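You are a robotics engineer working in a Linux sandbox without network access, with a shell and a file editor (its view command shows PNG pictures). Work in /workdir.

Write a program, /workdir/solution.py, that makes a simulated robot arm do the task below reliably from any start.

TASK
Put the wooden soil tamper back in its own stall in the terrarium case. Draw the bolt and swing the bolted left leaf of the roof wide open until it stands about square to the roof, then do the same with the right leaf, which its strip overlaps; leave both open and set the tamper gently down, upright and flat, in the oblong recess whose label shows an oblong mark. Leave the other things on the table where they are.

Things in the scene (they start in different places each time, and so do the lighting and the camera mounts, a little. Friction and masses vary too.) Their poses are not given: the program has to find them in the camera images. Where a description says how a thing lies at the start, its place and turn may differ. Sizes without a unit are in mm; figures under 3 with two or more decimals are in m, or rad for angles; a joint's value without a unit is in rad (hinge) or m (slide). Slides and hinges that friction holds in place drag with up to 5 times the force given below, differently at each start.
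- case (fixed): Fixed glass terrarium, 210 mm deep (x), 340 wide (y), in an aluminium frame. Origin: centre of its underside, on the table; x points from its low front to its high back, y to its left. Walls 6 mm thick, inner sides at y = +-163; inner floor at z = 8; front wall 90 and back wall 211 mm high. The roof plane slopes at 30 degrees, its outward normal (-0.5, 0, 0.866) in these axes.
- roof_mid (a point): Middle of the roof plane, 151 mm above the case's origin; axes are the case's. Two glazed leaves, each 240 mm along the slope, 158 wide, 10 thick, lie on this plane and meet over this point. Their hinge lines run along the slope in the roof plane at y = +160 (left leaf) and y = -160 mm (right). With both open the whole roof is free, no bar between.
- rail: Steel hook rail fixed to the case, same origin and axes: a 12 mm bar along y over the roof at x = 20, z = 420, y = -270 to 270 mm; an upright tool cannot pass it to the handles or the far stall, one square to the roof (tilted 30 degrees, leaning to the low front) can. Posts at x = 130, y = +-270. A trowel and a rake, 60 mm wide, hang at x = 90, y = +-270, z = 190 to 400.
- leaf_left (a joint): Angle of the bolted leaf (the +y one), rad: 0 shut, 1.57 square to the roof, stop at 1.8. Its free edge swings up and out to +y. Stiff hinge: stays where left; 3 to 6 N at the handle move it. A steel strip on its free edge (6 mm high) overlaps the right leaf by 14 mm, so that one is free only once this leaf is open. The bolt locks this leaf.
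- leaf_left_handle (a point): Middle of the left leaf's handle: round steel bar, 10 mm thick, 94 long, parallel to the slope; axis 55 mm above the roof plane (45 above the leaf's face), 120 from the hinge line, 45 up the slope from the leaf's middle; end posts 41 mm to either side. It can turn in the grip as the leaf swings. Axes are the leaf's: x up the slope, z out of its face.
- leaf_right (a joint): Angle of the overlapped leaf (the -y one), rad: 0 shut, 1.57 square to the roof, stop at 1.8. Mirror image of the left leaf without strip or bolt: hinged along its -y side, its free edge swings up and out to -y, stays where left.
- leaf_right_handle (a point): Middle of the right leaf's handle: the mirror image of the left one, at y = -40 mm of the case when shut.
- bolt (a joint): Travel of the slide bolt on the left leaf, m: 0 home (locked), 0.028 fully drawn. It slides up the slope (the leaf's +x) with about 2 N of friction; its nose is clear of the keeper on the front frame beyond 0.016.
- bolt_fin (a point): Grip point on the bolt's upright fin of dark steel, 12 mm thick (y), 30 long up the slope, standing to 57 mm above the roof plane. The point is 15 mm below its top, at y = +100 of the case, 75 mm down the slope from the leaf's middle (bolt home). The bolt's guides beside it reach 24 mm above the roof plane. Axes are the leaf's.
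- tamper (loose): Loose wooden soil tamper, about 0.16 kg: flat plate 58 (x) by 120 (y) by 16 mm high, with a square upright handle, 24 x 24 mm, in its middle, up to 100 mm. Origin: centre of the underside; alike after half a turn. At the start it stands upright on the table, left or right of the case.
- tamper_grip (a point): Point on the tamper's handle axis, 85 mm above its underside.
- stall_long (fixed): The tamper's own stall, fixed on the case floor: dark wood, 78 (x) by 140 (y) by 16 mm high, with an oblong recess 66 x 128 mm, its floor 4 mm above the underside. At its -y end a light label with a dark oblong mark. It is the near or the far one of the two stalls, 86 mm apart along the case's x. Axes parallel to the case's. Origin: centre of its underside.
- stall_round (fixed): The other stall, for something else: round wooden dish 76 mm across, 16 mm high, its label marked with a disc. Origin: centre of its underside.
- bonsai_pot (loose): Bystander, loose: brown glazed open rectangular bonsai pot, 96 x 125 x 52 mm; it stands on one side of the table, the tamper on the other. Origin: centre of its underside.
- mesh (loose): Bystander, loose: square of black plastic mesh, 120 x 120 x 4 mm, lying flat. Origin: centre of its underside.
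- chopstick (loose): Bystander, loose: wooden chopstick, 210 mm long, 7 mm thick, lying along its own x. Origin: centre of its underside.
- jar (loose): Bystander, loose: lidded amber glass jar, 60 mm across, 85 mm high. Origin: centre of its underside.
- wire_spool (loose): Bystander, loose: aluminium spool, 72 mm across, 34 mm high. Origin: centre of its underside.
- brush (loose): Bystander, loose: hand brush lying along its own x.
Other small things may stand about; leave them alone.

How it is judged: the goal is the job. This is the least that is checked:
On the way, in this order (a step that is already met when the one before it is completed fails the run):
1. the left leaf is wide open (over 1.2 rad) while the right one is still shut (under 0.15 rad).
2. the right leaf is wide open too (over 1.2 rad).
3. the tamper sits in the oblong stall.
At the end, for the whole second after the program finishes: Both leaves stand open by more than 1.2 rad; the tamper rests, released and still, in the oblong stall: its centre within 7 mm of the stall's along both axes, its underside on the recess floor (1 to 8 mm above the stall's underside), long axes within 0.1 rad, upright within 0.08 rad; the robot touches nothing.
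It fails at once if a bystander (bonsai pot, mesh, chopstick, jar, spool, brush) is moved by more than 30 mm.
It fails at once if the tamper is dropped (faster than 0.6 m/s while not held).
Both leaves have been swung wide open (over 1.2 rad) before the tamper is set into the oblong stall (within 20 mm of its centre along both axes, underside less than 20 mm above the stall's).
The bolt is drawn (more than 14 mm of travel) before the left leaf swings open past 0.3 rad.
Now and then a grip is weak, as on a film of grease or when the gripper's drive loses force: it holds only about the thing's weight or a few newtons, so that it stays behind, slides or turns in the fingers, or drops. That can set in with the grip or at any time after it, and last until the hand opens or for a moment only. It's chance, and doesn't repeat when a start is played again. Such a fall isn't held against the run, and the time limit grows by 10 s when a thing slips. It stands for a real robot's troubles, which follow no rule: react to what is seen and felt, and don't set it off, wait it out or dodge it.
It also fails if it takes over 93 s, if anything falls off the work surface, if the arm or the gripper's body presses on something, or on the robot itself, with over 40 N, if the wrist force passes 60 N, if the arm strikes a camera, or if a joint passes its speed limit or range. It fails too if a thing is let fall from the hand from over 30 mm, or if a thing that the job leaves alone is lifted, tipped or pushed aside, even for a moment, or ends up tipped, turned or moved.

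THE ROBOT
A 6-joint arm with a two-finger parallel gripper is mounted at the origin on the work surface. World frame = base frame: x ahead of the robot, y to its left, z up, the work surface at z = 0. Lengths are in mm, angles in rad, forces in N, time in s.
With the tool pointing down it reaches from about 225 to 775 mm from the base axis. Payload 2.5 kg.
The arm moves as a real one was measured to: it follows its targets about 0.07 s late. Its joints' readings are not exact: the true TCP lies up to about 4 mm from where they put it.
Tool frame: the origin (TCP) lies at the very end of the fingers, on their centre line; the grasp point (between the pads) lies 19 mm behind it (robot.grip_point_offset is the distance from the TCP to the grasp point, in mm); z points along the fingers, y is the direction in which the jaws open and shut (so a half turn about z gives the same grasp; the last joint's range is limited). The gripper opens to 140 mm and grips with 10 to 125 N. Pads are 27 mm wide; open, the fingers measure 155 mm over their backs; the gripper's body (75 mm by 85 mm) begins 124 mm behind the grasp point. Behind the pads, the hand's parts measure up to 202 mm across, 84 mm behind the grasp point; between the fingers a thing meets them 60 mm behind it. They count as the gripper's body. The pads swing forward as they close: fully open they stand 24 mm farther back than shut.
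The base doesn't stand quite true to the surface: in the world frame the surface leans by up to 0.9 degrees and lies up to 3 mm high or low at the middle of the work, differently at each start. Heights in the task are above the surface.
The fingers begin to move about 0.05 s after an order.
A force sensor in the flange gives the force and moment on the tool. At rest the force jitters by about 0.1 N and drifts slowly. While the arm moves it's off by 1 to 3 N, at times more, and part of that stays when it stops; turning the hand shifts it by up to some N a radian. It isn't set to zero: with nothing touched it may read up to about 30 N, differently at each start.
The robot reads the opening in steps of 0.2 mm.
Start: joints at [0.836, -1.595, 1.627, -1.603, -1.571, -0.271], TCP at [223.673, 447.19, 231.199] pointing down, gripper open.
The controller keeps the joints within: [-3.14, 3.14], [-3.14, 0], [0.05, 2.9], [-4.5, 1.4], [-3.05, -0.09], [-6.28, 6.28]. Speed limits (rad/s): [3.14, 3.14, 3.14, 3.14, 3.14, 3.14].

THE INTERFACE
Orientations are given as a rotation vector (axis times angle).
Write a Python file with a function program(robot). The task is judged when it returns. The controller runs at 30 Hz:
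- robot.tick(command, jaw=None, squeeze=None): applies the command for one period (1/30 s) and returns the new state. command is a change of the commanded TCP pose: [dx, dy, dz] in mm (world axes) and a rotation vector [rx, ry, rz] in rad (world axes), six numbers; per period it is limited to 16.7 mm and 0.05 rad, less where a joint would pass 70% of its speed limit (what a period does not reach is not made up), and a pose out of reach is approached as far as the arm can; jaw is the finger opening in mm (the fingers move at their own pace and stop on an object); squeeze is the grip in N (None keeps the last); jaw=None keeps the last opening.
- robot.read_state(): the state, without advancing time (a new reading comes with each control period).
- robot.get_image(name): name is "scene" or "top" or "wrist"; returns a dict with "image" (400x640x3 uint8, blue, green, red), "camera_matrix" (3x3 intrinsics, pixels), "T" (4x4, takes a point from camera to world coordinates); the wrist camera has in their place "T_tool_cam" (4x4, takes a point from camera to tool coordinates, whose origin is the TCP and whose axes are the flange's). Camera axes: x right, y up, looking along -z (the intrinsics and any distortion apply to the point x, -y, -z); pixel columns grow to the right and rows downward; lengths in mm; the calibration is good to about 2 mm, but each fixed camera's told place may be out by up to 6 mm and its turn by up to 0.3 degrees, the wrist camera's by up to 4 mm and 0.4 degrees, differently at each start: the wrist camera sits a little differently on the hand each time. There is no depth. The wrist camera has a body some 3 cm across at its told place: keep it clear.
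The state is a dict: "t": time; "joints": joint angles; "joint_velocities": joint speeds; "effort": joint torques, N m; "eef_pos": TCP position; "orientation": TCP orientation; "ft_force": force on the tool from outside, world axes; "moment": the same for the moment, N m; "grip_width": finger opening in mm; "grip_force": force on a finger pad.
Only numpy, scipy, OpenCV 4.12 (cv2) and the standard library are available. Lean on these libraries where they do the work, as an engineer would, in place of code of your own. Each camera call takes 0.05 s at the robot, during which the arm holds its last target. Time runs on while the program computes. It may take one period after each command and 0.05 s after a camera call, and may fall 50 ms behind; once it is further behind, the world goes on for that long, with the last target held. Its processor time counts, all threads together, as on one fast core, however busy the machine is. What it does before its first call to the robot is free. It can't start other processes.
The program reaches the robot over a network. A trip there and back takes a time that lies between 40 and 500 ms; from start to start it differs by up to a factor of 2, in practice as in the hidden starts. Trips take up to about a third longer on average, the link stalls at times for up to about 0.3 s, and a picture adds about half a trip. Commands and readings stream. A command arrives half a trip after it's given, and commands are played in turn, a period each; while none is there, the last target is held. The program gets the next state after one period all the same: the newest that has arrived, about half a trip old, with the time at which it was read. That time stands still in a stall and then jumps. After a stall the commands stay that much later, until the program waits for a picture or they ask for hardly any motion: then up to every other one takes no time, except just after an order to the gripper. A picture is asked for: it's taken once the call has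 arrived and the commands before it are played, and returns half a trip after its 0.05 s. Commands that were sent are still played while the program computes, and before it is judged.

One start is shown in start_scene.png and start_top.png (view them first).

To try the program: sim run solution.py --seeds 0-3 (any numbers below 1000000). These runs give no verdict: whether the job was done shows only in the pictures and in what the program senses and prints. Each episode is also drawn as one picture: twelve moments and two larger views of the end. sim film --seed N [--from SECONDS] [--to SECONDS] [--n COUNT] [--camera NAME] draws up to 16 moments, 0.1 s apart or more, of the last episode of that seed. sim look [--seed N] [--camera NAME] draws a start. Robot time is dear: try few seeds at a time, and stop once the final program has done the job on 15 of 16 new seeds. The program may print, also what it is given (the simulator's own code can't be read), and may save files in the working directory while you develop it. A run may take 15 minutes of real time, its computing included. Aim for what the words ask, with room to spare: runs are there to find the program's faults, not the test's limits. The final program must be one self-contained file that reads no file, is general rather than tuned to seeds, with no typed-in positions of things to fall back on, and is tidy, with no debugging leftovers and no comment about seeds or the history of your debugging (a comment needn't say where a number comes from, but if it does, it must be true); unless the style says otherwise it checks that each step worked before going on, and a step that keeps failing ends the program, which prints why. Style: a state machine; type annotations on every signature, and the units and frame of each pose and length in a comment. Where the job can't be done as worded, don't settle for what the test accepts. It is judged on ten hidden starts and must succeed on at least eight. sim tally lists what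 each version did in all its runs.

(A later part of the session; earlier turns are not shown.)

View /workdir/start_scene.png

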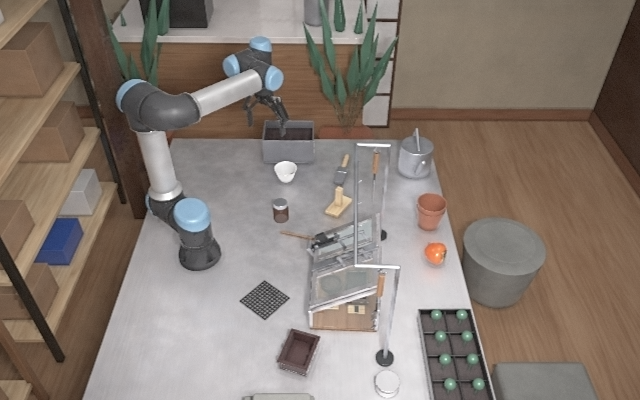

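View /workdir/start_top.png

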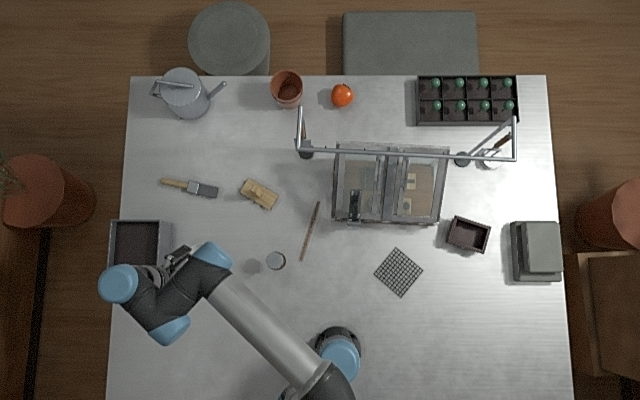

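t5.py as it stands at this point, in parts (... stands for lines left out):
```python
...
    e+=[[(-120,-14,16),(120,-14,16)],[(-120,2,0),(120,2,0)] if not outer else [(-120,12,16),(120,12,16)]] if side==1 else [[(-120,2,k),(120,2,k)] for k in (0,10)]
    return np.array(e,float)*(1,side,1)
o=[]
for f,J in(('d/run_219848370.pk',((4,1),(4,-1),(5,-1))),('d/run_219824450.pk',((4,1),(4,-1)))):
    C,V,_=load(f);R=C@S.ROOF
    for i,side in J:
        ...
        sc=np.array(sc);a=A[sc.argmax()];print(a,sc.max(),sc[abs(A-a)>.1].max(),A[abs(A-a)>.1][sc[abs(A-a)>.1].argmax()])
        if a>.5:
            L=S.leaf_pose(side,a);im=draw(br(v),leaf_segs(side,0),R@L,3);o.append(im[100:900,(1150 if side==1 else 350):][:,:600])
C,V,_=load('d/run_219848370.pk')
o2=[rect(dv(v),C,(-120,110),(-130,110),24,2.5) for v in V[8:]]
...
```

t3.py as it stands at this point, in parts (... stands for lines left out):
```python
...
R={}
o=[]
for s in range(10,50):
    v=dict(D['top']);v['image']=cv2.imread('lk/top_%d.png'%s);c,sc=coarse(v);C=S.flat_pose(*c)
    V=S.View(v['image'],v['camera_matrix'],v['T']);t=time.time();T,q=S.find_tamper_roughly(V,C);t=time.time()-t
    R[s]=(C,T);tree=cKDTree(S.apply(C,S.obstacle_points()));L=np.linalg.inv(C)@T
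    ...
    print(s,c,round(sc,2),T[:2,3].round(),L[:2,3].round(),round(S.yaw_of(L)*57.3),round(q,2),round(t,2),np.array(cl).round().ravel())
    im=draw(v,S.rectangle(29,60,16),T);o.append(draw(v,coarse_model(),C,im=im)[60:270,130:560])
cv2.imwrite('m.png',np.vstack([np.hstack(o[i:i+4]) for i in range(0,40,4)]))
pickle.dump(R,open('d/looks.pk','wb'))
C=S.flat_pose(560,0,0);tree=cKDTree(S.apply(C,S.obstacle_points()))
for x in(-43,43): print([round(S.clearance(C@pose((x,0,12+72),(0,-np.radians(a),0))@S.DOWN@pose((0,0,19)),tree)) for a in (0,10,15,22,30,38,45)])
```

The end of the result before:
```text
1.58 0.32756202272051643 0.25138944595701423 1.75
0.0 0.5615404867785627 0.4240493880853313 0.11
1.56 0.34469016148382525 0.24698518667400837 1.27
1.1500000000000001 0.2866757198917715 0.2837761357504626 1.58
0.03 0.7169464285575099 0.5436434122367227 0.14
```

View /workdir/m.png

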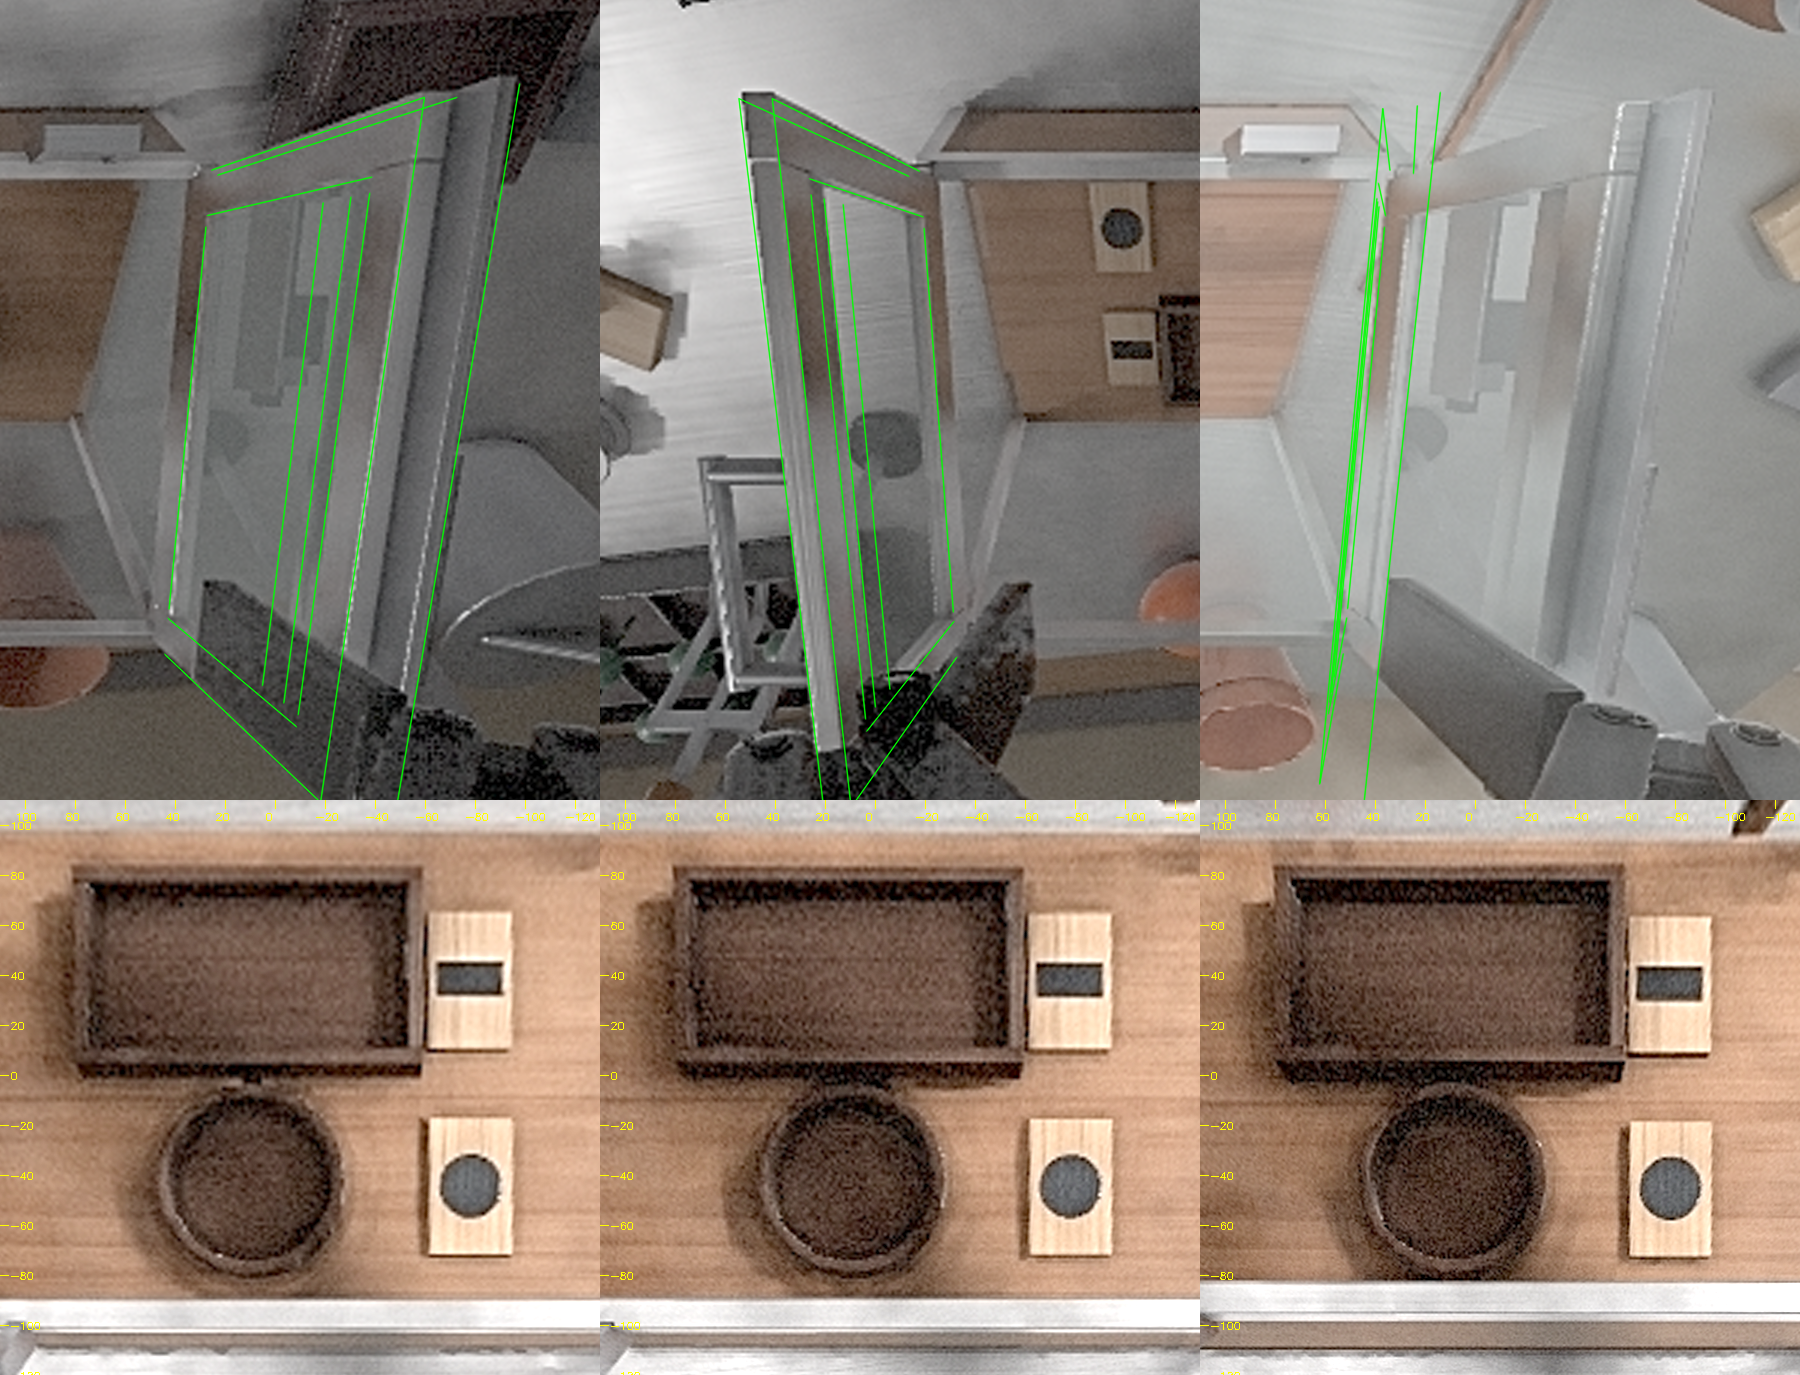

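```bash
cd /workdir; python3 - <<'E'
s=open('solution.py').read()
def between(a,b,new):
    global s
    i=s.index(a);j=s.index(b,i) if b else len(s);s=s[:i]+new+s[j:]
def rep(a,b):
    global s
    assert s.count(a)==1,a
    s=s.replace(a,b)

rep('''SQUARE = np.pi / 2                                # rad, leaf angle aimed for
''','''SQUARE = np.pi / 2                                # rad, leaf angle aimed for
FIN_HOME, FIN_Y, BOLT_TRAVEL = -75.0, 100.0, 28.0  # mm, roof frame
CASE_FLOOR = 8.0                                  # mm, case frame
RECESS_FLOOR, STALL_RIM = 4.0, 16.0               # mm, stall frame
PLATE = ((-29, -60, 0), (29, 60, 16))             # opposite corners, mm, tamper frame
STEM = ((-12, -12, 16), (12, 12, 100))            # the tamper's handle, likewise
''')
rep('''# ---------------------------------------------------------------- the things
''','''def box_edges(box: Any, eye: Array) -> Array:
    """The edges of a box (two opposite corners) that can be seen from a point; all in mm, one frame."""
    box = np.asarray(box, float)
    faces_eye = np.array([eye < box[0], eye > box[1]])
    edges = []
    for axis in range(3):
        a, b = (axis + 1) % 3, (axis + 2) % 3
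        for i, j in grid([0, 1], [0, 1]):
            if faces_eye[i, a] or faces_eye[j, b]:
                edge = box.copy()
                edge[:, a], edge[:, b] = box[i, a], box[j, b]
                edges.append(edge)
    return np.array(edges)


def interpolate(waypoints: list[Pose], at: Array) -> Array:
    """Poses at fractional waypoint numbers along straight lines through the waypoints."""
    stack, knots = np.array(waypoints), np.arange(len(waypoints))
    poses = np.tile(np.eye(4), (len(at), 1, 1))
    poses[:, :3, :3] = Slerp(knots, Rotation.from_matrix(stack[:, :3, :3]))(at).as_matrix()
    poses[:, :3, 3] = np.stack([np.interp(at, knots, stack[:, k, 3]) for k in range(3)], 1)
    return poses


def raised(frame: Pose, height: float) -> Pose:
    """A pose moved up the parent's z axis by `height` mm."""
    return pose((0, 0, height)) @ frame


def backed(tool: Pose, distance: float) -> Pose:
    """A tool pose drawn back along the fingers by `distance` mm."""
    return tool @ pose((0, 0, -distance))


# ---------------------------------------------------------------- the things
''')
i=s.rindex("def interpolate(");j=s.index("def trajectory(");s=s[:i]+s[j:]

between("def clearance(","# ---------------------------------------------------------------- pictures",'''# Balls (mm, tamper frame) that cover the tamper's plate.
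PLATE_BALLS = np.column_stack([grid((-17, 17), around(48, 24), [8]), np.full(10, 14.0)])


class Planner:
    """Finds tool paths that keep the robot clear of the case, its open leaves and the rail."""

    AMPLE = 25.0                                  # mm of clearance beyond which more is no better

    def __init__(self, case: Pose) -> None:
        self.case = case
        self.obstacles = cKDTree(apply(case, obstacle_points()))

    def clearance(self, waypoints: list[Pose], held: Pose | None = None) -> float:
        """Least gap (mm) along a path that ends over the case; -inf if the arm cannot follow it.

        `held` is the tamper's pose in the tool frame, if it is carried.
        """
        balls = HAND_BALLS
        if held is not None:
            balls = np.vstack([balls, np.column_stack([apply(held, PLATE_BALLS[:, :3]), PLATE_BALLS[:, 3]])])
        poses = interpolate(waypoints, np.linspace(0, len(waypoints) - 1, 8 * len(waypoints) - 7))
        shapes = [arm_shape(p) for p in poses]
        if any(shape is None for shape in shapes):
            return -np.inf
        joints, links = (np.array(part) for part in zip(*shapes))
        last_joint = np.unwrap(joints[:, 5])
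        last_joint += last_joint[-1] % (2 * np.pi) - 2 * np.pi - last_joint[-1]   # negative over the case
        if last_joint.min() < -6.1 or joints[:, 2].min() < 0.4 or np.hypot(*links[:, 3, :2].T).min() < 190:
            return -np.inf
        arm = np.concatenate([links[:, :-1] + f * np.diff(links, axis=1) for f in np.linspace(0, 1, 7)], 1)
        hand = np.array([apply(p, balls[:, :3]) for p in poses])
        return float(min(self.obstacles.query(arm, distance_upper_bound=100)[0].min() - 56, self.AMPLE,
                         (self.obstacles.query(hand, distance_upper_bound=80)[0] - balls[:, 3]).min()))

    def route(self, outside: Pose, inside: Pose, held: Pose | None = None) -> tuple[list[Pose], float]:
        """Tool waypoints (world) from anywhere to a pose over the case, and their clearance (mm)."""
        start, end = (np.linalg.inv(self.case) @ p for p in (outside, inside))
        side = np.sign(start[1, 3])
        options = [[outside, inside]]
        for x, z, turned in grid((-150, -200, -250), (200, 270, 340, 410), (1, 0.5)):
            before, behind = interpolate([start, end], np.array([turned, 1]))
            before[:3, 3], behind[:3, 3] = (x, side * 290, z), (x + 30, side * 70, z)
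            options.append([outside, self.case @ before, self.case @ behind, inside])
        options.sort(key=lambda path: np.linalg.norm(np.diff(np.array(path)[:, :3, 3], axis=0), axis=1).sum())
        enough = min(self.clearance([p, p], held) for p in (outside, inside)) - 1
        best = options[0], -np.inf
        for path in options:
            gap = self.clearance(path, held)
            if gap > best[1]:
                best = path, gap
            if gap >= enough:
                break
        return best


''')
rep("    + [(0, 0, z, 45) for z in range(-170, -340, -30)] + [(76, -25, -226, 28)], float)\n\n\n","    + [(0, 0, z, 45) for z in range(-170, -340, -30)] + [(76, -25, -226, 28)], float)\n")

rep('''    def project(self, points: Array) -> Array:''','''    def moved(self, change: Pose) -> View:
        """The same picture with its camera's pose changed (camera frame)."""
        return View(self.image, self.intrinsics, self.camera @ change)

    def within(self, frame: Pose) -> View:
        """The same picture, with `frame` taking the place of the world."""
        return View(self.image, self.intrinsics, np.linalg.inv(frame) @ self.camera)

    def project(self, points: Array) -> Array:''')
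between("def search_edges(","    fields = ",'''def search_edges(views: list[View], segments: Array, places: Array, step: float,
                 blur: float) -> tuple[Array, float]:
    """The place at which segments (mm), sampled every `step` mm, best lie on edges, and its score."""
    points, directions = sample(segments, step)
''')
rep("zip(local, fields)","zip(views, fields)")
rep('''def fit_outlines(outlines: list[Outline], start: Array, spread: Vector,
                 reaches: Vector = (4, 3, 2)) -> tuple[Array, float]:''','''def fit_outlines(outlines: list[Outline], spread: Vector) -> tuple[Array, float]:''')
rep("scaled = start / spread","scaled = np.zeros(len(spread))")
rep("for reach in reaches:","for reach in (4, 3, 2):")
rep('''

# ---------------------------------------------------------------- finding the case and its leaves
''','''

def fit_pose(view: View, segments: Array, guess: Pose, spread: Vector) -> tuple[Pose, float]:
    """Pose of a model, within `spread` (3 mm, 3 rad; its own axes) of the guess; share of points that fit."""
    local = view.within(guess)

    def pixels(x: Array, points: Array) -> Array:
        return local.project(apply(pose(x[:3], x[3:]), points))

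    change, share = fit_outlines([Outline(view.image, segments, pixels, 7)], spread)
    return guess @ pose(change[:3], change[3:]), share


# ---------------------------------------------------------------- finding the case and its leaves
''')
between("    shifted = [View(","# ---------------------------------------------------------------- finding the tamper",'''    views, in_hand = ([v.moved(pose(shift)) for v in group] for group in (views, in_hand))
    roof = shut_roof_segments()
    places = grid(around(24, 3), around(24, 3), around(0.06, 0.015))
    case = rough @ flat_pose(*search_edges([v.within(rough) for v in views], roof, places, 40, 1.3)[0])

    def on_case(view: View, x: Array, points: Array) -> Array:
        return on_hand(view, x, apply(case @ pose(x[:3], x[3:6]), points))

    def on_hand(view: View, x: Array, points: Array) -> Array:
        return view.moved(pose(x[6:9], x[9:])).project(points)

    outlines = [Outline(v.image, roof, partial(on_case, v)) for v in views]
    outlines += [Outline(v.image, pad_segments(), partial(on_hand, v), 5) for v in in_hand]
    x, share = fit_outlines(outlines, [10, 10, 4, 0.008, 0.008, 0.03] + [2] * 3 + [0.004] * 3)
    return case @ pose(x[:3], x[3:6]), pose(shift) @ pose(x[6:9], x[9:]), share


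def find_leaf_angle(views: list[View], roof: Pose, side: int, least: float, most: float) -> tuple[float, float]:
    """Angle (rad) of a leaf, between `least` and `most`, and its score."""
    edges = [[(-120, y, z), (120, y, z)] for y, z in ((2, 0), (-14, 16) if side == LEFT else (2, 10), (22, 5))]
    edges += [[(x, 2, 5), (x, 130, 5)] for x in (-120, -100, 100, 120)]
    edges += [[(-2, 40, 55), (92, 40, 55)]] + [[(x, 40, 10), (x, 40, 55)] for x in (4, 86)]
    points, directions = sample(np.array(edges) * (1, side, 1), 8)
    angles = np.arange(max(least, 0), most, 0.01)
    leaves = [roof @ leaf_pose(side, angle) for angle in angles]
    here, ahead = (np.array([apply(leaf, p) for leaf in leaves]) for p in (points, points + directions))
    scores = np.mean([edge_score(v, edge_field(v.image, 1.3), here, ahead) for v in views], 0)
    return float(angles[np.argmax(scores)]), float(scores.max())


''')
rep("from enum import Enum, auto\n","from enum import Enum, auto\nfrom functools import partial\n")

between("def wood_map(","# ---------------------------------------------------------------- moving the arm",'''def find_stall(view: View, case: Pose) -> tuple[Pose, float]:
    """Pose of the oblong stall, from a view into the open case, and the share of its edges that fit.

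    The share is zero unless the label beside it shows the oblong mark.
    """
    floor = case @ pose((0, 0, CASE_FLOOR))
    local = view.within(floor)
    light = np.log(cv2.GaussianBlur(view.image[..., 2], (0, 0), 0.8).astype(np.float32) + 10)

    def brightness(points: Array, places: Array) -> Array:
        return lookup(light, local.project(placed(points, places))).mean(1)

    stall = sample(rectangle(35, 66, STALL_RIM), 10)[0]
    beside = np.vstack([grid(around(30, 6), (-78, 76), [STALL_RIM]), grid((-45, 45), (-60, -50, 50, 60), [8])])
    places = grid(np.concatenate([around(10, 2) - 43, around(10, 2) + 43]), around(80, 2), [0])
    place = best_place(lambda p: brightness(beside, p) - brightness(stall, p), places)[0]
    segments = [[(-39, y, STALL_RIM), (39, y, STALL_RIM)] for y in (-70, -64, 64, 70)]
    segments += [[(x, -70, z), (x, 70, z)] for x, z in ((39, STALL_RIM), (33, STALL_RIM), (-39, 0))]
    place = search_edges([local], np.array(segments), place + grid(around(6, 1), around(6, 1), [0]), 7, 1.0)[0]
    found, share = fit_pose(view, np.array(segments), floor @ flat_pose(*place), (4, 4, 1.5, .002, .002, .005))
    # A disc covers the points beside the mark's middle; an oblong leaves them light.
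    mark, label = grid([0], (-96, -88, -80), [4]), grid((-11, 11), [-88], [4])
    oblong = brightness(label, place[None]) - brightness(mark, place[None]) > 0.25
    return found, share * bool(oblong[0])


def wood_map(image: Array) -> Array:
    """0 to 1 for each pixel: how much it has the yellow of light wood."""
    blue, green, red = cv2.split(cv2.GaussianBlur(image, (0, 0), 0.8).astype(np.float32))
    yellow = (red + green) / 2 - blue
    return np.clip((yellow - 7) / 10, 0, 1) * np.clip((1.1 * yellow - (red - green)) / 5, 0, 1)


def silhouette_scorer(views: list[View]) -> Callable[[Array], Array]:
    """Scores places (at most 1) by the wood inside, less that just outside, an upright tamper's outline."""
    inside = np.vstack([grid(around(24, 12), around(54, 12), [16]), grid([0], [0], range(30, 100, 10))])
    outside = sample(rectangle(39, 70, 8), 12)[0]
    woods = [wood_map(view.image) for view in views]

    def wood_at(points: Array, places: Array) -> Array:
        return np.mean([lookup(w, v.project(placed(points, places))).mean(1) for v, w in zip(views, woods)], 0)

    return lambda places: wood_at(inside, places) - wood_at(outside, places)


def find_tamper_on_table(views: list[View], case: Pose) -> tuple[Pose, float]:
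    """Rough pose of the upright tamper beside the case, from the fixed cameras, and its score."""
    starts = []
    for view in views:
        cores = cv2.morphologyEx((wood_map(view.image) > 0.5).astype(np.uint8), cv2.MORPH_OPEN, np.ones((5, 5)))
        for centre in cv2.connectedComponentsWithStats(cores)[3][1:]:
            point = view.on_level(centre, 16)
            x, y, _ = apply(np.linalg.inv(case), point)
            if point[0] > 0 and np.hypot(*point[:2]) < 850 and (abs(x) > 130 or abs(y) > 195):
                starts.append((*point[:2], 0))
    if not starts:
        return np.eye(4), 0.0
    score = silhouette_scorer(views)
    offsets = grid(around(30, 10), around(30, 10), np.arange(0, np.pi, np.pi / 12))
    place = best_place(score, (np.array(starts)[:, None] + offsets).reshape(-1, 3))[0]
    place, value = best_place(score, place + grid(around(8, 2), around(8, 2), around(0.2, 0.04)))
    return flat_pose(*place), value


def tamper_edges(view: View, tamper: Pose, stem_top: float = 100) -> Array:
    """The edges (mm, tamper frame) that a view shows of a tamper, up to `stem_top` mm on its handle."""
    eye = view.within(tamper).camera[:3, 3]
    stem = box_edges(STEM, eye)
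    stem = stem[(stem[:, 0, 2] < stem_top + 1)]
    stem[..., 2] = np.minimum(stem[..., 2], stem_top)
    return np.vstack([box_edges(PLATE, eye), stem])


def find_tamper_near(view: View, guess: Pose, reach: float, turn: float, tilt: float) -> tuple[Pose, float]:
    """Pose of a standing tamper within `reach` mm, `turn` and `tilt` rad of a guess; share of fitting edges."""
    for places, step, blur in ((grid(around(reach, 3), around(reach, 3), around(turn, 0.05)), 14, 1.5),
                               (grid(around(3, 1), around(3, 1), around(0.04, 0.02)), 7, 1.0)):
        guess = guess @ flat_pose(*search_edges([view.within(guess)], tamper_edges(view, guess), places,
                                                step, blur)[0])
    return fit_pose(view, tamper_edges(view, guess), guess, (5, 5, 3 + 30 * tilt, tilt, tilt, 0.05))


def find_tamper_in_hand(view: View, guess: Pose) -> tuple[Pose, float]:
    """Pose of the held tamper, which may have slid and turned between the pads; share of fitting edges."""
    edges = tamper_edges(view, guess, 45)
    points, directions = sample(edges, 8)
    pivot = pose((0, 0, GRIP_HEIGHT))
    options = [guess @ pivot @ pose((0, 0, slide), (0, turn, 0)) @ np.linalg.inv(pivot) @ pose((shift, 0, 0))
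               for slide, turn, shift in grid(np.arange(-36, 13, 3), around(0.16, 0.04), around(6, 3))]
    here, ahead = (np.array([apply(option, p) for option in options]) for p in (points, points + directions))
    scores = edge_score(view, edge_field(view.image, 1.2), here, ahead)
    return fit_pose(view, edges, options[np.argmax(scores)], (3, 3, 3, 0.01, 0.03, 0.02))


''')
rep('''STEM = ((-12''','''GRIP_HEIGHT = 72.0                                # mm, tamper frame: where its handle is gripped
STEM = ((-12''')
rep('''yielding(axes @ self.force, 1.5) @ axes)''','''yielding(axes @ self.force, 1.5, 0.012) @ axes)''')
between("def yielding(","# ---------------------------------------------------------------- the job",'''def yielding(force: Array, dead_band: float, gain: float = 0.004) -> Array:
    """Shift (mm) for one period that relieves a force (N) beyond the dead band (N); gain in mm/N."""
    return np.clip(gain * (force - np.clip(force, -dead_band, dead_band)), -0.3, 0.3)


''')
between("class State(Enum)",None,'''class State(Enum):
    SURVEY = auto()
    LOCATE_CASE = auto()
    DRAW_BOLT = auto()
    OPEN_LEFT = auto()
    OPEN_RIGHT = auto()
    LOCATE_STALL = auto()
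    FIND_TAMPER = auto()
    PICK = auto()
    CARRY = auto()
    SET_DOWN = auto()
    CHECK = auto()
    DONE = auto()


MAX_FAILURES = 4                                  # of any one state
LIFT = 125.0                                      # mm from the table to the carried plate
HOVER = STALL_RIM + 10                            # mm, stall frame: the plate before it is lowered
JAW_TAMPER = 50.0                                 # mm


def handle_grasp(side: int, angle: float, outward: float = 0.0, uphill: float = 0.0) -> Pose:
    """Tool pose (roof frame) on a leaf's handle at a leaf angle (rad).

    The tool follows only part of the swing; the bar turns in the grip. `outward` (from the hinge)
    and `uphill` (along it) are offsets in mm.
    """
    hinge = np.array([HANDLE[0], side * HINGE_Y, 0])
    lever = apply(leaf_pose(side, angle), HANDLE * (1, side, 1)) - hinge
    bar = hinge + lever * (1 + outward / np.linalg.norm(lever)) + (uphill, 0, 0)
    return pose(bar, (-side * 0.4 * angle, 0, 0)) @ DOWN @ pose((0, 0, GRASP_POINT + 4))


def tamper_grasp(lean: float) -> Pose:
    """Tool pose (tamper frame) on the tamper's handle, leaning to its -x side by `lean` rad."""
    return pose((0, 0, GRIP_HEIGHT), (0, -lean, 0)) @ DOWN @ pose((0, 0, GRASP_POINT))


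class Job:
    """The state machine: each state's method does its step, checks it and names the next state."""

    def __init__(self, robot: Any) -> None:
        self.arm = Arm(robot)
        self.case = self.stall = self.tamper = np.eye(4)    # world
        self.held = np.eye(4)                               # the tamper in the tool frame
        self.planner = Planner(self.case)
        self.leaf_angles = {LEFT: 0.0, RIGHT: 0.0}          # rad
        self.bolt_touched = False
        self.rim_contacts = 0

    @property
    def roof(self) -> Pose:
        """Roof frame in the world."""
        return self.case @ ROOF

    @property
    def lookout(self) -> Pose:
        """Tool pose (world) from which the wrist camera sees the whole floor of the open case."""
        return self.case @ pose((25, 0, 175), (0, -0.45, 0)) @ DOWN

    def over_roof(self, uphill: float, y: float, height: float) -> Pose:
        """Tool pose (world) square to the roof, with the TCP at a point (mm) of the roof frame."""
        return self.roof @ pose((uphill, y, height)) @ DOWN

    def entry(self, held: Pose) -> Pose:
        """Tool pose (world) with the tamper, held as given (tool frame), just inside the front wall's top."""
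        return self.case @ pose((-35, 0, 135)) @ np.linalg.inv(held)

    def fixed_views(self) -> list[View]:
        """Pictures from the top and the scene camera."""
        return [self.arm.fixed_view("top"), self.arm.fixed_view("scene")]

    def survey(self) -> State:
        """Find the case from the fixed cameras."""
        self.case, score = find_case_roughly(*self.fixed_views())
        print('DBG rough', self.case[:3,3], yaw_of(self.case), score)
        if score < 0.2:
            raise StepFailed("the fixed cameras do not show the case")
        return State.LOCATE_CASE

    def locate_case(self) -> State:
        """Measure the case, and the wrist camera's true place, from two close views."""
        arm = self.arm
        arm.move(raised(arm.target, max(0, 330 - arm.target[2, 3])),
                 self.over_roof(-10, 60, 170) @ pose(turn=(0, 0, 0.9)), jaw=JAW_OPEN)
        views = [arm.wrist_view()]
        arm.move(self.over_roof(0, 30, 110))
        views.append(arm.wrist_view())
        case, correction, share = find_case(views, arm.mount, self.case)
        print('DBG fine', case[:3,3], Rotation.from_matrix(case[:3,:3]).as_rotvec(), correction[:3,3], share)
        if share < 0.45:
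            raise StepFailed("the roof's edges do not fit the wrist pictures", State.SURVEY)
        self.case, self.planner, arm.mount_correction = case, Planner(case), correction
        return State.DRAW_BOLT

    def slide_fin(self, free_run: float) -> bool:
        """Slide the gripped fin uphill, briskly for `free_run` mm; True once the end stop is felt."""
        arm, uphill, sideways = self.arm, self.roof[:3, 0], self.roof[:3, 1:3].T
        travel = 0.0                                        # mm, as commanded
        while arm.opening > 6 and travel < BOLT_TRAVEL + 10:
            drag = -arm.force @ uphill
            if drag > (20 if travel < free_run else 13.5):
                arm.move(pose(-1.5 * uphill) @ arm.target, speed=30)
                return travel >= free_run
            step = (30 if travel < free_run and drag < 12 else 7) * PERIOD
            travel += step
            arm.send(pose(step * uphill + yielding(sideways @ arm.force, 2) @ sideways) @ arm.target)
        return False

    def draw_bolt(self) -> State:
        """Grip the fin and slide the bolt to its end stop."""
        arm = self.arm
        # A bolt left part of the way is gripped at mid travel, where the pads always meet the fin.
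        grasp = self.over_roof(FIN_HOME + self.bolt_touched * BOLT_TRAVEL / 2, FIN_Y, 31)
        arm.move(backed(grasp, 45), jaw=36)
        arm.move(grasp, speed=100)
        try:
            arm.grip(12, 22)
            drawn = self.slide_fin(0 if self.bolt_touched else BOLT_TRAVEL - 5)
        finally:
            self.bolt_touched = True
            arm.open_to(36)
            arm.move(backed(arm.target, 55), speed=150)
        if not drawn:
            raise StepFailed("the bolt did not come to its end stop")
        return State.OPEN_LEFT

    def swing(self, side: int) -> float:
        """Swing the gripped leaf towards square, yielding across its arc; the angle (rad) the hand got to."""
        arm, angle = self.arm, self.leaf_angles[side]
        roof = arm.target @ np.linalg.inv(handle_grasp(side, angle))    # where the centred grip puts it
        offsets, rate = np.zeros(2), 0.0                                # mm outward and uphill; rad/s
        while angle < SQUARE and arm.opening > 3:
            load = np.linalg.norm(arm.force)
            if load > 46:
                rate = -0.15
                for _ in range(10):
                    angle += rate * PERIOD
                    arm.send(roof @ handle_grasp(side, angle, *offsets))
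                break
            here = roof @ handle_grasp(side, angle)
            axes = np.array([(roof @ handle_grasp(side, angle, *unit))[:3, 3] - here[:3, 3] for unit in np.eye(2)])
            offsets += yielding(axes @ arm.force, 3)
            wanted = min(0.08 + 2 * (SQUARE - angle), np.interp(load, (32, 42), (0.45, 0.04)))
            rate = min(wanted, rate + (0.08 if rate < 0.06 else 0.5) * PERIOD)
            angle += rate * PERIOD
            arm.send(roof @ handle_grasp(side, angle, *offsets))
        print('DBG swing', angle, offsets)
        arm.hold(4)
        return angle

    def open_leaf(self, side: int) -> None:
        """Open a leaf by its handle, let go, and check its angle with the cameras."""
        arm = self.arm
        least = most = self.leaf_angles[side]               # rad, what the hand's travel allows
        grasp = self.roof @ handle_grasp(side, least)
        arm.move(backed(grasp, 50), jaw=34)
        try:
            arm.move(grasp, speed=100)
            arm.grip(10, 70)
            most = self.swing(side)
            if arm.opening > 3:
                least = most
        except StepFailed as failure:
            print(f"         {failure}")
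            least, most = least - 0.3, most + 0.3
        arm.open_to(32)
        arm.move(backed(arm.target, 45), speed=150)
        above = np.linalg.inv(self.roof) @ arm.target
        arm.move(self.roof @ raised(above, 215 - above[2, 3]), self.over_roof(20, 0, 215), jaw=JAW_OPEN)
        views = [arm.wrist_view(), *self.fixed_views()]
        angle, score = find_leaf_angle(views, self.roof, side, least - 0.25, most + 0.1)
        print('DBG leaf', angle, score, find_leaf_angle(views, self.roof, side, 0, 1.8))
        self.leaf_angles[side] = angle
        if angle < SQUARE - 0.12 or score < 0.08:
            stuck = side == LEFT and least == most < 0.15
            raise StepFailed(f"the leaf stands at {angle:.2f} rad", State.DRAW_BOLT if stuck else None)

    def open_left(self) -> State:
        """Open the leaf that the bolt held."""
        self.open_leaf(LEFT)
        return State.OPEN_RIGHT

    def open_right(self) -> State:
        """Open the leaf that the left one's strip held."""
        self.open_leaf(RIGHT)
        return State.LOCATE_STALL

    def locate_stall(self) -> State:
        """Measure the oblong stall from close by."""
        self.arm.move(self.lookout)
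        self.stall, share = find_stall(self.arm.wrist_view(), self.case)
        print('DBG stall', (np.linalg.inv(self.case) @ self.stall)[:3,3], share)
        if share < 0.4:
            raise StepFailed("no oblong stall with an oblong mark is seen")
        return State.FIND_TAMPER

    def find_tamper(self) -> State:
        """With the arm over the case, find the tamper on the table, or failing that in the case."""
        arm = self.arm
        path, gap = self.planner.route(arm.target, self.lookout)
        if gap < -10:
            raise StepFailed("there is no clear way back over the case")
        arm.move(*path[1:], jaw=JAW_TAMPER)
        tamper, score = find_tamper_on_table(self.fixed_views(), self.case)
        print('DBG tamper', tamper[:2,3], yaw_of(tamper), score)
        if score > 0.45:
            x, y, _ = apply(np.linalg.inv(self.case), tamper[:3, 3])
            self.tamper = self.case @ flat_pose(x, y, yaw_of(tamper) - yaw_of(self.case))
            return State.PICK
        self.tamper, share = find_tamper_near(arm.wrist_view(), self.stall, 60, 0.3, 0.1)
        if share < 0.5:
            raise StepFailed("no upright tamper is seen")
        return State.PICK

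    def plan_pick(self) -> tuple[Pose, Pose, list[Pose]]:
        """The tamper's pose (of its two alike), the grasp in its frame, and the path from above it to the case."""
        best, best_gap = None, -10.0
        tampers = sorted((self.tamper, self.tamper @ flat_pose(0, 0, np.pi)),
                         key=lambda tamper: -tamper[:3, 0] @ self.case[:3, 0])
        for lean in np.radians((30, 23, 38, 45, 12)):
            grasp = tamper_grasp(lean)
            held = np.linalg.inv(grasp)
            at_stall = self.planner.clearance([self.entry(held), self.stall @ grasp])
            for tamper in tampers:
                hover = raised(tamper @ grasp, LIFT)
                gap = min(at_stall, self.planner.clearance([tamper @ grasp, hover]))
                if gap <= best_gap:
                    continue
                path, on_way = self.planner.route(hover, self.entry(held), held)
                if min(gap, on_way) > best_gap:
                    best, best_gap = (tamper, grasp, path), min(gap, on_way)
                if best_gap > 20:
                    return best
        print('DBG gap', best_gap)
        if best is None:
            raise StepFailed("the tamper cannot be reached", State.FIND_TAMPER)
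        return best

    def check_held(self) -> None:
        """Fail if the fingers have closed on nothing."""
        if self.arm.opening < 17:
            self.arm.hold(10, JAW_TAMPER)
            raise StepFailed("the tamper slipped out of the fingers", State.FIND_TAMPER)

    def measure_held(self) -> None:
        """Measure how the tamper sits in the hand."""
        view = self.arm.wrist_view().within(self.arm.tool)
        self.check_held()
        held, share = find_tamper_in_hand(view, self.held)
        d = np.linalg.inv(self.held) @ held; print('DBG held', d[:3,3], Rotation.from_matrix(d[:3,:3]).as_rotvec(), share)
        if share < 0.4:
            raise StepFailed("the tamper in the hand is not made out")
        self.held = held

    def pick(self) -> State:
        """Measure the tamper from above, grip it with the tool leaning as the rail demands, and lift it."""
        arm = self.arm
        rough, grasp, path = self.plan_pick()
        try:
            arm.move(*path[::-1], jaw=JAW_TAMPER)
            self.tamper, share = find_tamper_near(arm.wrist_view(), rough, 21, 0.2, 0.006)
            d = np.linalg.inv(rough) @ self.tamper; print('DBG near', d[:3,3], Rotation.from_matrix(d[:3,:3]).as_rotvec(), share)
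            if share < 0.45:
                raise StepFailed("the tamper is not where it was seen")
            arm.move(raised(self.tamper @ grasp, 65), self.tamper @ grasp, speed=140)
            arm.grip(24, 60)
        except StepFailed as failure:
            arm.open_to(JAW_TAMPER)
            arm.move(raised(arm.target, max(0, path[0][2, 3] - arm.target[2, 3])), speed=140)
            raise StepFailed(str(failure), State.FIND_TAMPER) from failure
        self.held = np.linalg.inv(grasp)
        arm.move(raised(arm.target, LIFT), speed=140)
        self.check_held()
        return State.CARRY

    def carry(self) -> State:
        """Carry the tamper, upright, past the open leaf and down to just above its stall."""
        arm = self.arm
        self.measure_held()
        path, gap = self.planner.route(arm.target, self.entry(self.held), self.held)
        print('DBG route', gap, [apply(np.linalg.inv(self.case), p[:3,3]).round() for p in path])
        if gap < -10:
            raise StepFailed("there is no clear way to the case")
        arm.move(*path[1:], speed=300, watch=self.check_held)
        self.measure_held()
        arm.move(self.stall @ pose((0, 0, HOVER + 8)) @ np.linalg.inv(self.held), speed=140, watch=self.check_held)
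        return State.SET_DOWN

    def lower(self) -> float:
        """Lower the tamper until it touches; the height (mm, stall frame) of its underside then."""
        arm, up = self.arm, self.stall[:3, 2]

        def height(tool: Pose) -> float:
            return float((np.linalg.inv(self.stall) @ tool @ self.held)[2, 3])

        arm.hold(1, 0, 20)
        arm.settle()
        arm.zero_force()
        while arm.force @ up < 3.5 and height(arm.target) > RECESS_FLOOR - 7 and arm.opening > 17:
            speed = np.interp(height(arm.target), (RECESS_FLOOR + 3, STALL_RIM + 2, HOVER), (4, 9, 20))
            arm.send(pose(-speed * PERIOD * up) @ arm.target)
        return height(arm.tool)

    def set_down(self) -> State:
        """Line the tamper up over the recess and lower it to the floor; let go only there."""
        arm = self.arm
        self.measure_held()
        nudge = ((0, 0), (3, 0), (-3, 0), (0, 3), (0, -3))[self.rim_contacts % 5]     # mm, stall frame
        hover = self.stall @ pose((*nudge, HOVER)) @ np.linalg.inv(self.held)
        arm.move(hover, speed=60)
        height = self.lower()
        print('DBG down', height)
        if height > (RECESS_FLOOR + STALL_RIM) / 2 and arm.opening > 17:
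            self.rim_contacts += 1
            arm.move(hover, speed=40)
            raise StepFailed("the tamper met something above the recess's floor")
        arm.hold(4)
        for jaw in np.arange(arm.opening, 32, 1.0):
            arm.hold(1, jaw)
        arm.open_to(JAW_TAMPER)
        arm.move(backed(arm.target, 60), self.lookout, speed=140)
        return State.CHECK

    def check(self) -> State:
        """See that the released tamper stands flat in the recess."""
        seated = self.stall @ pose((0, 0, RECESS_FLOOR))
        self.tamper, share = find_tamper_near(self.arm.wrist_view(), seated, 12, 0.1, 0.03)
        error = np.linalg.inv(seated) @ self.tamper
        turn = Rotation.from_matrix(error[:3, :3]).magnitude()
        print('DBG check', error[:3,3], Rotation.from_matrix(error[:3, :3]).as_rotvec(), share)
        if share < 0.35 or np.abs(error[:2, 3]).max() > 6.5 or error[2, 3] > 5 or turn > 0.08:
            raise StepFailed("the tamper does not stand flat in the recess", State.FIND_TAMPER)
        return State.DONE


def program(robot: Any) -> None:
    """Run the state machine; a step that keeps failing ends it."""
    job, state = Job(robot), State.SURVEY
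    failures: Counter[State] = Counter()
    while state is not State.DONE:
        print(f"{job.arm.state['t']:5.1f} s  {state.name}")
        try:
            state = getattr(job, state.name.lower())()
        except StepFailed as failure:
            print(f"         {failure}")
            failures[state] += 1
            if failures[state] >= MAX_FAILURES:
                print(f"Giving up: {state.name} failed {MAX_FAILURES} times, last because {failure}.")
                return
            state = failure.resume or state
    print(f"{job.arm.state['t']:5.1f} s  both leaves are open and the tamper stands in its stall")
''')
rep("from dataclasses","from collections import Counter\nfrom dataclasses")
open('solution.py','w').write(s)
E
cat > t6.py <<'E'
from ld import *
C,V,_=load('d/run_219848370.pk')
for side in (1,-1): print(S.find_leaf_angle(V[5:8],C@S.ROOF,side,0,1.8),S.find_leaf_angle(V[5:6],C@S.ROOF,side,0,1.8),S.find_leaf_angle(V[6:8],C@S.ROOF,side,0,1.8),S.find_leaf_angle(V[:3],C@S.ROOF,side,0,1.8))
for v in V[8:]: st,sh=S.find_stall(v,C);print((np.linalg.inv(C)@st)[:3,3],sh)
T,q=S.find_tamper_on_table(V[6:8],C);print(T[:2,3],S.yaw_of(T),q)
t=time.process_time();T,q=S.find_tamper_near(V[5],T,21,.2,.006);print(T[:3,3],S.yaw_of(T),q,time.process_time()-t)
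D=pickle.load(open(sorted(glob.glob('d/p2*'))[0],'rb'));R=pickle.load(open('d/looks.pk','rb'))
class Rb:
    def read_state(s): return D['w'][0]['s']
    def tick(s,*a,**k): return s.read_state()
for s in range(10,50):
    C,T0=R[s];v=S.View(cv2.imread('lk/top_%d.png'%s),D['top']['camera_matrix'],D['top']['T']);T,q=S.find_tamper_on_table([v],C)
    J=S.Job(Rb());J.case=C;J.planner=S.Planner(C);J.tamper=T;J.stall=C@pose((43*(-1)**s,8,8));t=time.process_time()
    try:
        tm,g,p=J.plan_pick();L=np.linalg.inv(C)@tm
        print(s,round(q,2),T[:2,3].round(),(T-T0)[:2,3].round(),'yaw',round(S.yaw_of(L)*57.3),'lean',round(np.degrees(np.arccos(-g[2,2]))),[ap(np.linalg.inv(C),x[:3,3]).round() for x in p[:-1]],round(time.process_time()-t,2),len(S.trajectory(p,300))/30)
    except S.StepFailed as e: print(s,q,e)
E
python3 t6.py
```

```text
(1.57, 0.34023772432441496) (1.57, 0.2528687328895795) (1.57, 0.38392222004183263) (0.05, 0.3051679483801249)
(1.55, 0.38699466210608596) (1.5, 0.3345470534307251) (1.54, 0.4383663198698924) (0.0, 0.2897313227892267)
[44.842 10.49   7.923] 0.6923076923076923
[45.21  10.178  7.391] 0.7596153846153846
[39.719 10.117  7.957] 0.5480769230769231
[ 523.959 -368.808] 2.356194490192345 0.824461817741394
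[ 533.164 -376.813   -7.383] 2.458263970338056 0.6296296296296297 0.10552594099999979
10 0.96 [ 560. -367.] [ 0. -6.] yaw -23 lean 30 [array([   7., -425.,  181.]), array([-250., -290.,  200.]), array([-220.,  -70.,  200.])] 0.06 2.9
11 0.83 [ 403. -454.] [ 2. -3.] yaw 87 lean 30 [array([ -75., -484.,  181.]), array([-150., -290.,  410.]), array([-120.,  -70.,  410.])] 0.08 3.3333333333333335
12 0.91 [ 480. -347.] [-1.  0.] yaw -27 lean 30 [array([-108., -436.,  181.]), array([-250., -290.,  200.]), array([-220.,  -70.,  200.])] 0.07 2.6
13 0.95 [ 609. -265.] [-0. -2.] yaw -27 lean 30 [array([  16., -398.,  181.]), array([-250., -290.,  200.]), array([-220.,  -70.,  200.])] 0.06 2.9
14 0.99 [572. 374.] [-1. -1.] yaw -101 lean 30 [array([-14., 384., 181.]), array([-250.,  290.,  270.]), array([-220.,   70.,  270.])] 0.08 3.466666666666667
15 0.98 [ 516. -294.] [-0. -5.] yaw -72 lean 30 [array([ -37., -440.,  181.]), array([-250., -290.,  200.]), array([-220.,  -70.,  200.])] 0.07 2.8
16 1.0 [ 397. -248.] [-1. -4.] yaw 100 lean 30 [array([-204., -278.,  181.]), array([-250., -290.,  200.]), array([-220.,  -70.,  200.])] 0.09 3.3666666666666667
17 0.89 [ 564. -359.] [ 564. -359.] yaw 85 lean 30 [array([ -52., -292.,  181.]), array([-250., -290.,  200.]), array([-220.,  -70.,  200.])] 0.07 3.1333333333333333
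18 1.0 [ 432. -476.] [ 1. -7.] yaw 54 lean 30 [array([ -84., -424.,  181.]), array([-250., -290.,  200.]), array([-220.,  -70.,  200.])] 0.07 2.7333333333333334
DBG gap 10.971138555567961
19 0.99 [548. 281.] [-1.  1.] yaw -107 lean 38 [array([  1., 326., 182.]), array([-150.,  290.,  410.]), array([-120.,   70.,  410.])] 0.26 3.6333333333333333
20 0.97 [ 496. -306.] [ 496. -306.] yaw -4 lean 30 [array([-142., -356.,  181.]), array([-250., -290.,  200.]), array([-220.,  -70.,  200.])] 0.06 2.3333333333333335
21 0.99 [475. 274.] [0. 2.] yaw 35 lean 30 [array([-44., 379., 181.]), array([-150.,  290.,  410.]), array([-120.,   70.,  410.])] 0.07 2.933333333333333
22 1.0 [448. 259.] [1. 1.] yaw -125 lean 30 [array([-130.,  315.,  181.]), array([-250.,  290.,  270.]), array([-220.,   70.,  270.])] 0.07 3.8333333333333335
23 0.99 [ 442. -443.] [ 2. -3.] yaw 72 lean 30 [array([ -33., -352.,  181.]), array([-150., -290.,  410.]), array([-120.,  -70.,  410.])] 0.08 3.1
24 0.51 [ 413. -471.] [-424. -631.] yaw -19 lean 30 [array([-213., -515.,  181.]), array([-250., -290.,  200.]), array([-220.,  -70.,  200.])] 0.06 2.6666666666666665
25 1.0 [ 475. -373.] [ 3. -5.] yaw 49 lean 30 [array([ -27., -416.,  181.]), array([-150., -290.,  410.]), array([-120.,  -70.,  410.])] 0.08 3.033333333333333
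26 0.98 [571. 326.] [ 0. -3.] yaw 18 lean 45 [array([ 13., 373., 184.]), array([-150.,  290.,  410.]), array([-120.,   70.,  410.])] 0.25 3.033333333333333
27 1.0 [ 461. -475.] [ 2. -5.] yaw 26 lean 30 [array([-164., -541.,  181.]), array([-250., -290.,  200.]), array([-220.,  -70.,  200.])] 0.05 2.8
28 0.94 [372. 377.] [5. 1.] yaw -12 lean 30 [array([-251.,  376.,  181.]), array([-250.,  290.,  270.]), array([-220.,   70.,  270.])] 0.07 2.3666666666666667
29 1.0 [475. 300.] [1. 1.] yaw -73 lean 30 [array([-94., 325., 181.]), array([-250.,  290.,  270.]), array([-220.,   70.,  270.])] 0.08 3.033333333333333
30 1.0 [453. 328.] [-1.  1.] yaw -15 lean 30 [array([-16., 356., 181.]), array([-150.,  290.,  410.]), array([-120.,   70.,  410.])] 0.07 2.966666666666667
31 0.99 [ 380. -382.] [ 1. -6.] yaw 70 lean 30 [array([-223., -337.,  181.]), array([-250., -290.,  200.]), array([-220.,  -70.,  200.])] 0.05 2.933333333333333
32 1.0 [ 557. -265.] [ 3. -3.] yaw 5 lean 30 [array([  -1., -349.,  181.]), array([-150., -290.,  410.]), array([-120.,  -70.,  410.])] 0.17 3.0
33 1.0 [ 405. -350.] [ 1. -5.] yaw 9 lean 30 [array([-102., -318.,  181.]), array([-150., -290.,  410.]), array([-120.,  -70.,  410.])] 0.17 2.8333333333333335
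34 0.92 [ 518. -382.] [-139. -439.] yaw 83 lean 23 [array([  30., -453.,  180.]), array([-150., -290.,  410.]), array([-120.,  -70.,  410.])] 0.31 3.2666666666666666
35 0.99 [393. 350.] [ 0. -3.] yaw 27 lean 30 [array([-122.,  399.,  181.]), array([-150.,  290.,  410.]), array([-120.,   70.,  410.])] 0.16 2.9
36 0.99 [547. 317.] [ 0. -0.] yaw -59 lean 30 [array([-37., 293., 181.]), array([-250.,  290.,  270.]), array([-220.,   70.,  270.])] 0.16 2.8333333333333335
DBG gap -4.92399035925423
37 1.0 [ 532. -319.] [ 4. -6.] yaw 5 lean 45 [array([   4., -273.,  184.]), array([-200., -290.,  200.]), array([-170.,  -70.,  200.])] 0.07 2.7333333333333334
38 0.95 [ 447. -497.] [-0. -5.] yaw 61 lean 30 [array([-192., -428.,  181.]), array([-250., -290.,  200.]), array([-220.,  -70.,  200.])] 0.05 2.8
39 0.97 [433. 470.] [ 2. -1.] yaw 80 lean 30 [array([-98., 557., 181.]), array([-150.,  290.,  410.]), array([-120.,   70.,  410.])] 0.08 3.2333333333333334
40 0.96 [416. 460.] [ 0. -1.] yaw -89 lean 30 [array([-237.,  395.,  181.]), array([-250.,  290.,  270.]), array([-220.,   70.,  270.])] 0.06 3.2666666666666666
41 0.97 [446. 413.] [1. 1.] yaw 27 lean 30 [array([-43., 488., 181.]), array([-150.,  290.,  410.]), array([-120.,   70.,  410.])] 0.08 3.1333333333333333
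42 0.99 [ 473. -310.] [ 1. -6.] yaw 51 lean 30 [array([-155., -295.,  181.]), array([-250., -290.,  200.]), array([-220.,  -70.,  200.])] 0.05 2.6666666666666665
43 0.99 [394. 338.] [1. 0.] yaw -84 lean 30 [array([-169.,  405.,  181.]), array([-250.,  290.,  270.]), array([-220.,   70.,  270.])] 0.08 3.3
44 0.95 [ 407. -403.] [-0. -7.] yaw -84 lean 30 [array([-227., -542.,  181.]), array([-250., -290.,  200.]), array([-220.,  -70.,  200.])] 0.06 3.1333333333333333
45 1.0 [547. 316.] [3. 0.] yaw -18 lean 30 [array([-12., 337., 181.]), array([-250.,  290.,  270.]), array([-220.,   70.,  270.])] 0.09 2.8333333333333335
46 0.99 [ 489. -420.] [ 3. -5.] yaw -3 lean 30 [array([-162., -364.,  181.]), array([-250., -290.,  200.]), array([-220.,  -70.,  200.])] 0.05 2.3
47 0.96 [547. 421.] [3. 2.] yaw 21 lean 30 [array([-104.,  382.,  181.]), array([-250.,  290.,  270.]), array([-220.,   70.,  270.])] 0.07 2.6
48 1.0 [ 459. -378.] [ 2. -6.] yaw 71 lean 30 [array([-146., -460.,  181.]), array([-250., -290.,  200.]), array([-220.,  -70.,  200.])] 0.05 2.966666666666667
DBG gap 11.523038938368025
49 0.95 [549. 331.] [1. 1.] yaw 17 lean 45 [array([-85., 297., 184.]), array([-250.,  290.,  200.]), array([-220.,   70.,  200.])] 0.26 2.466666666666667
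```

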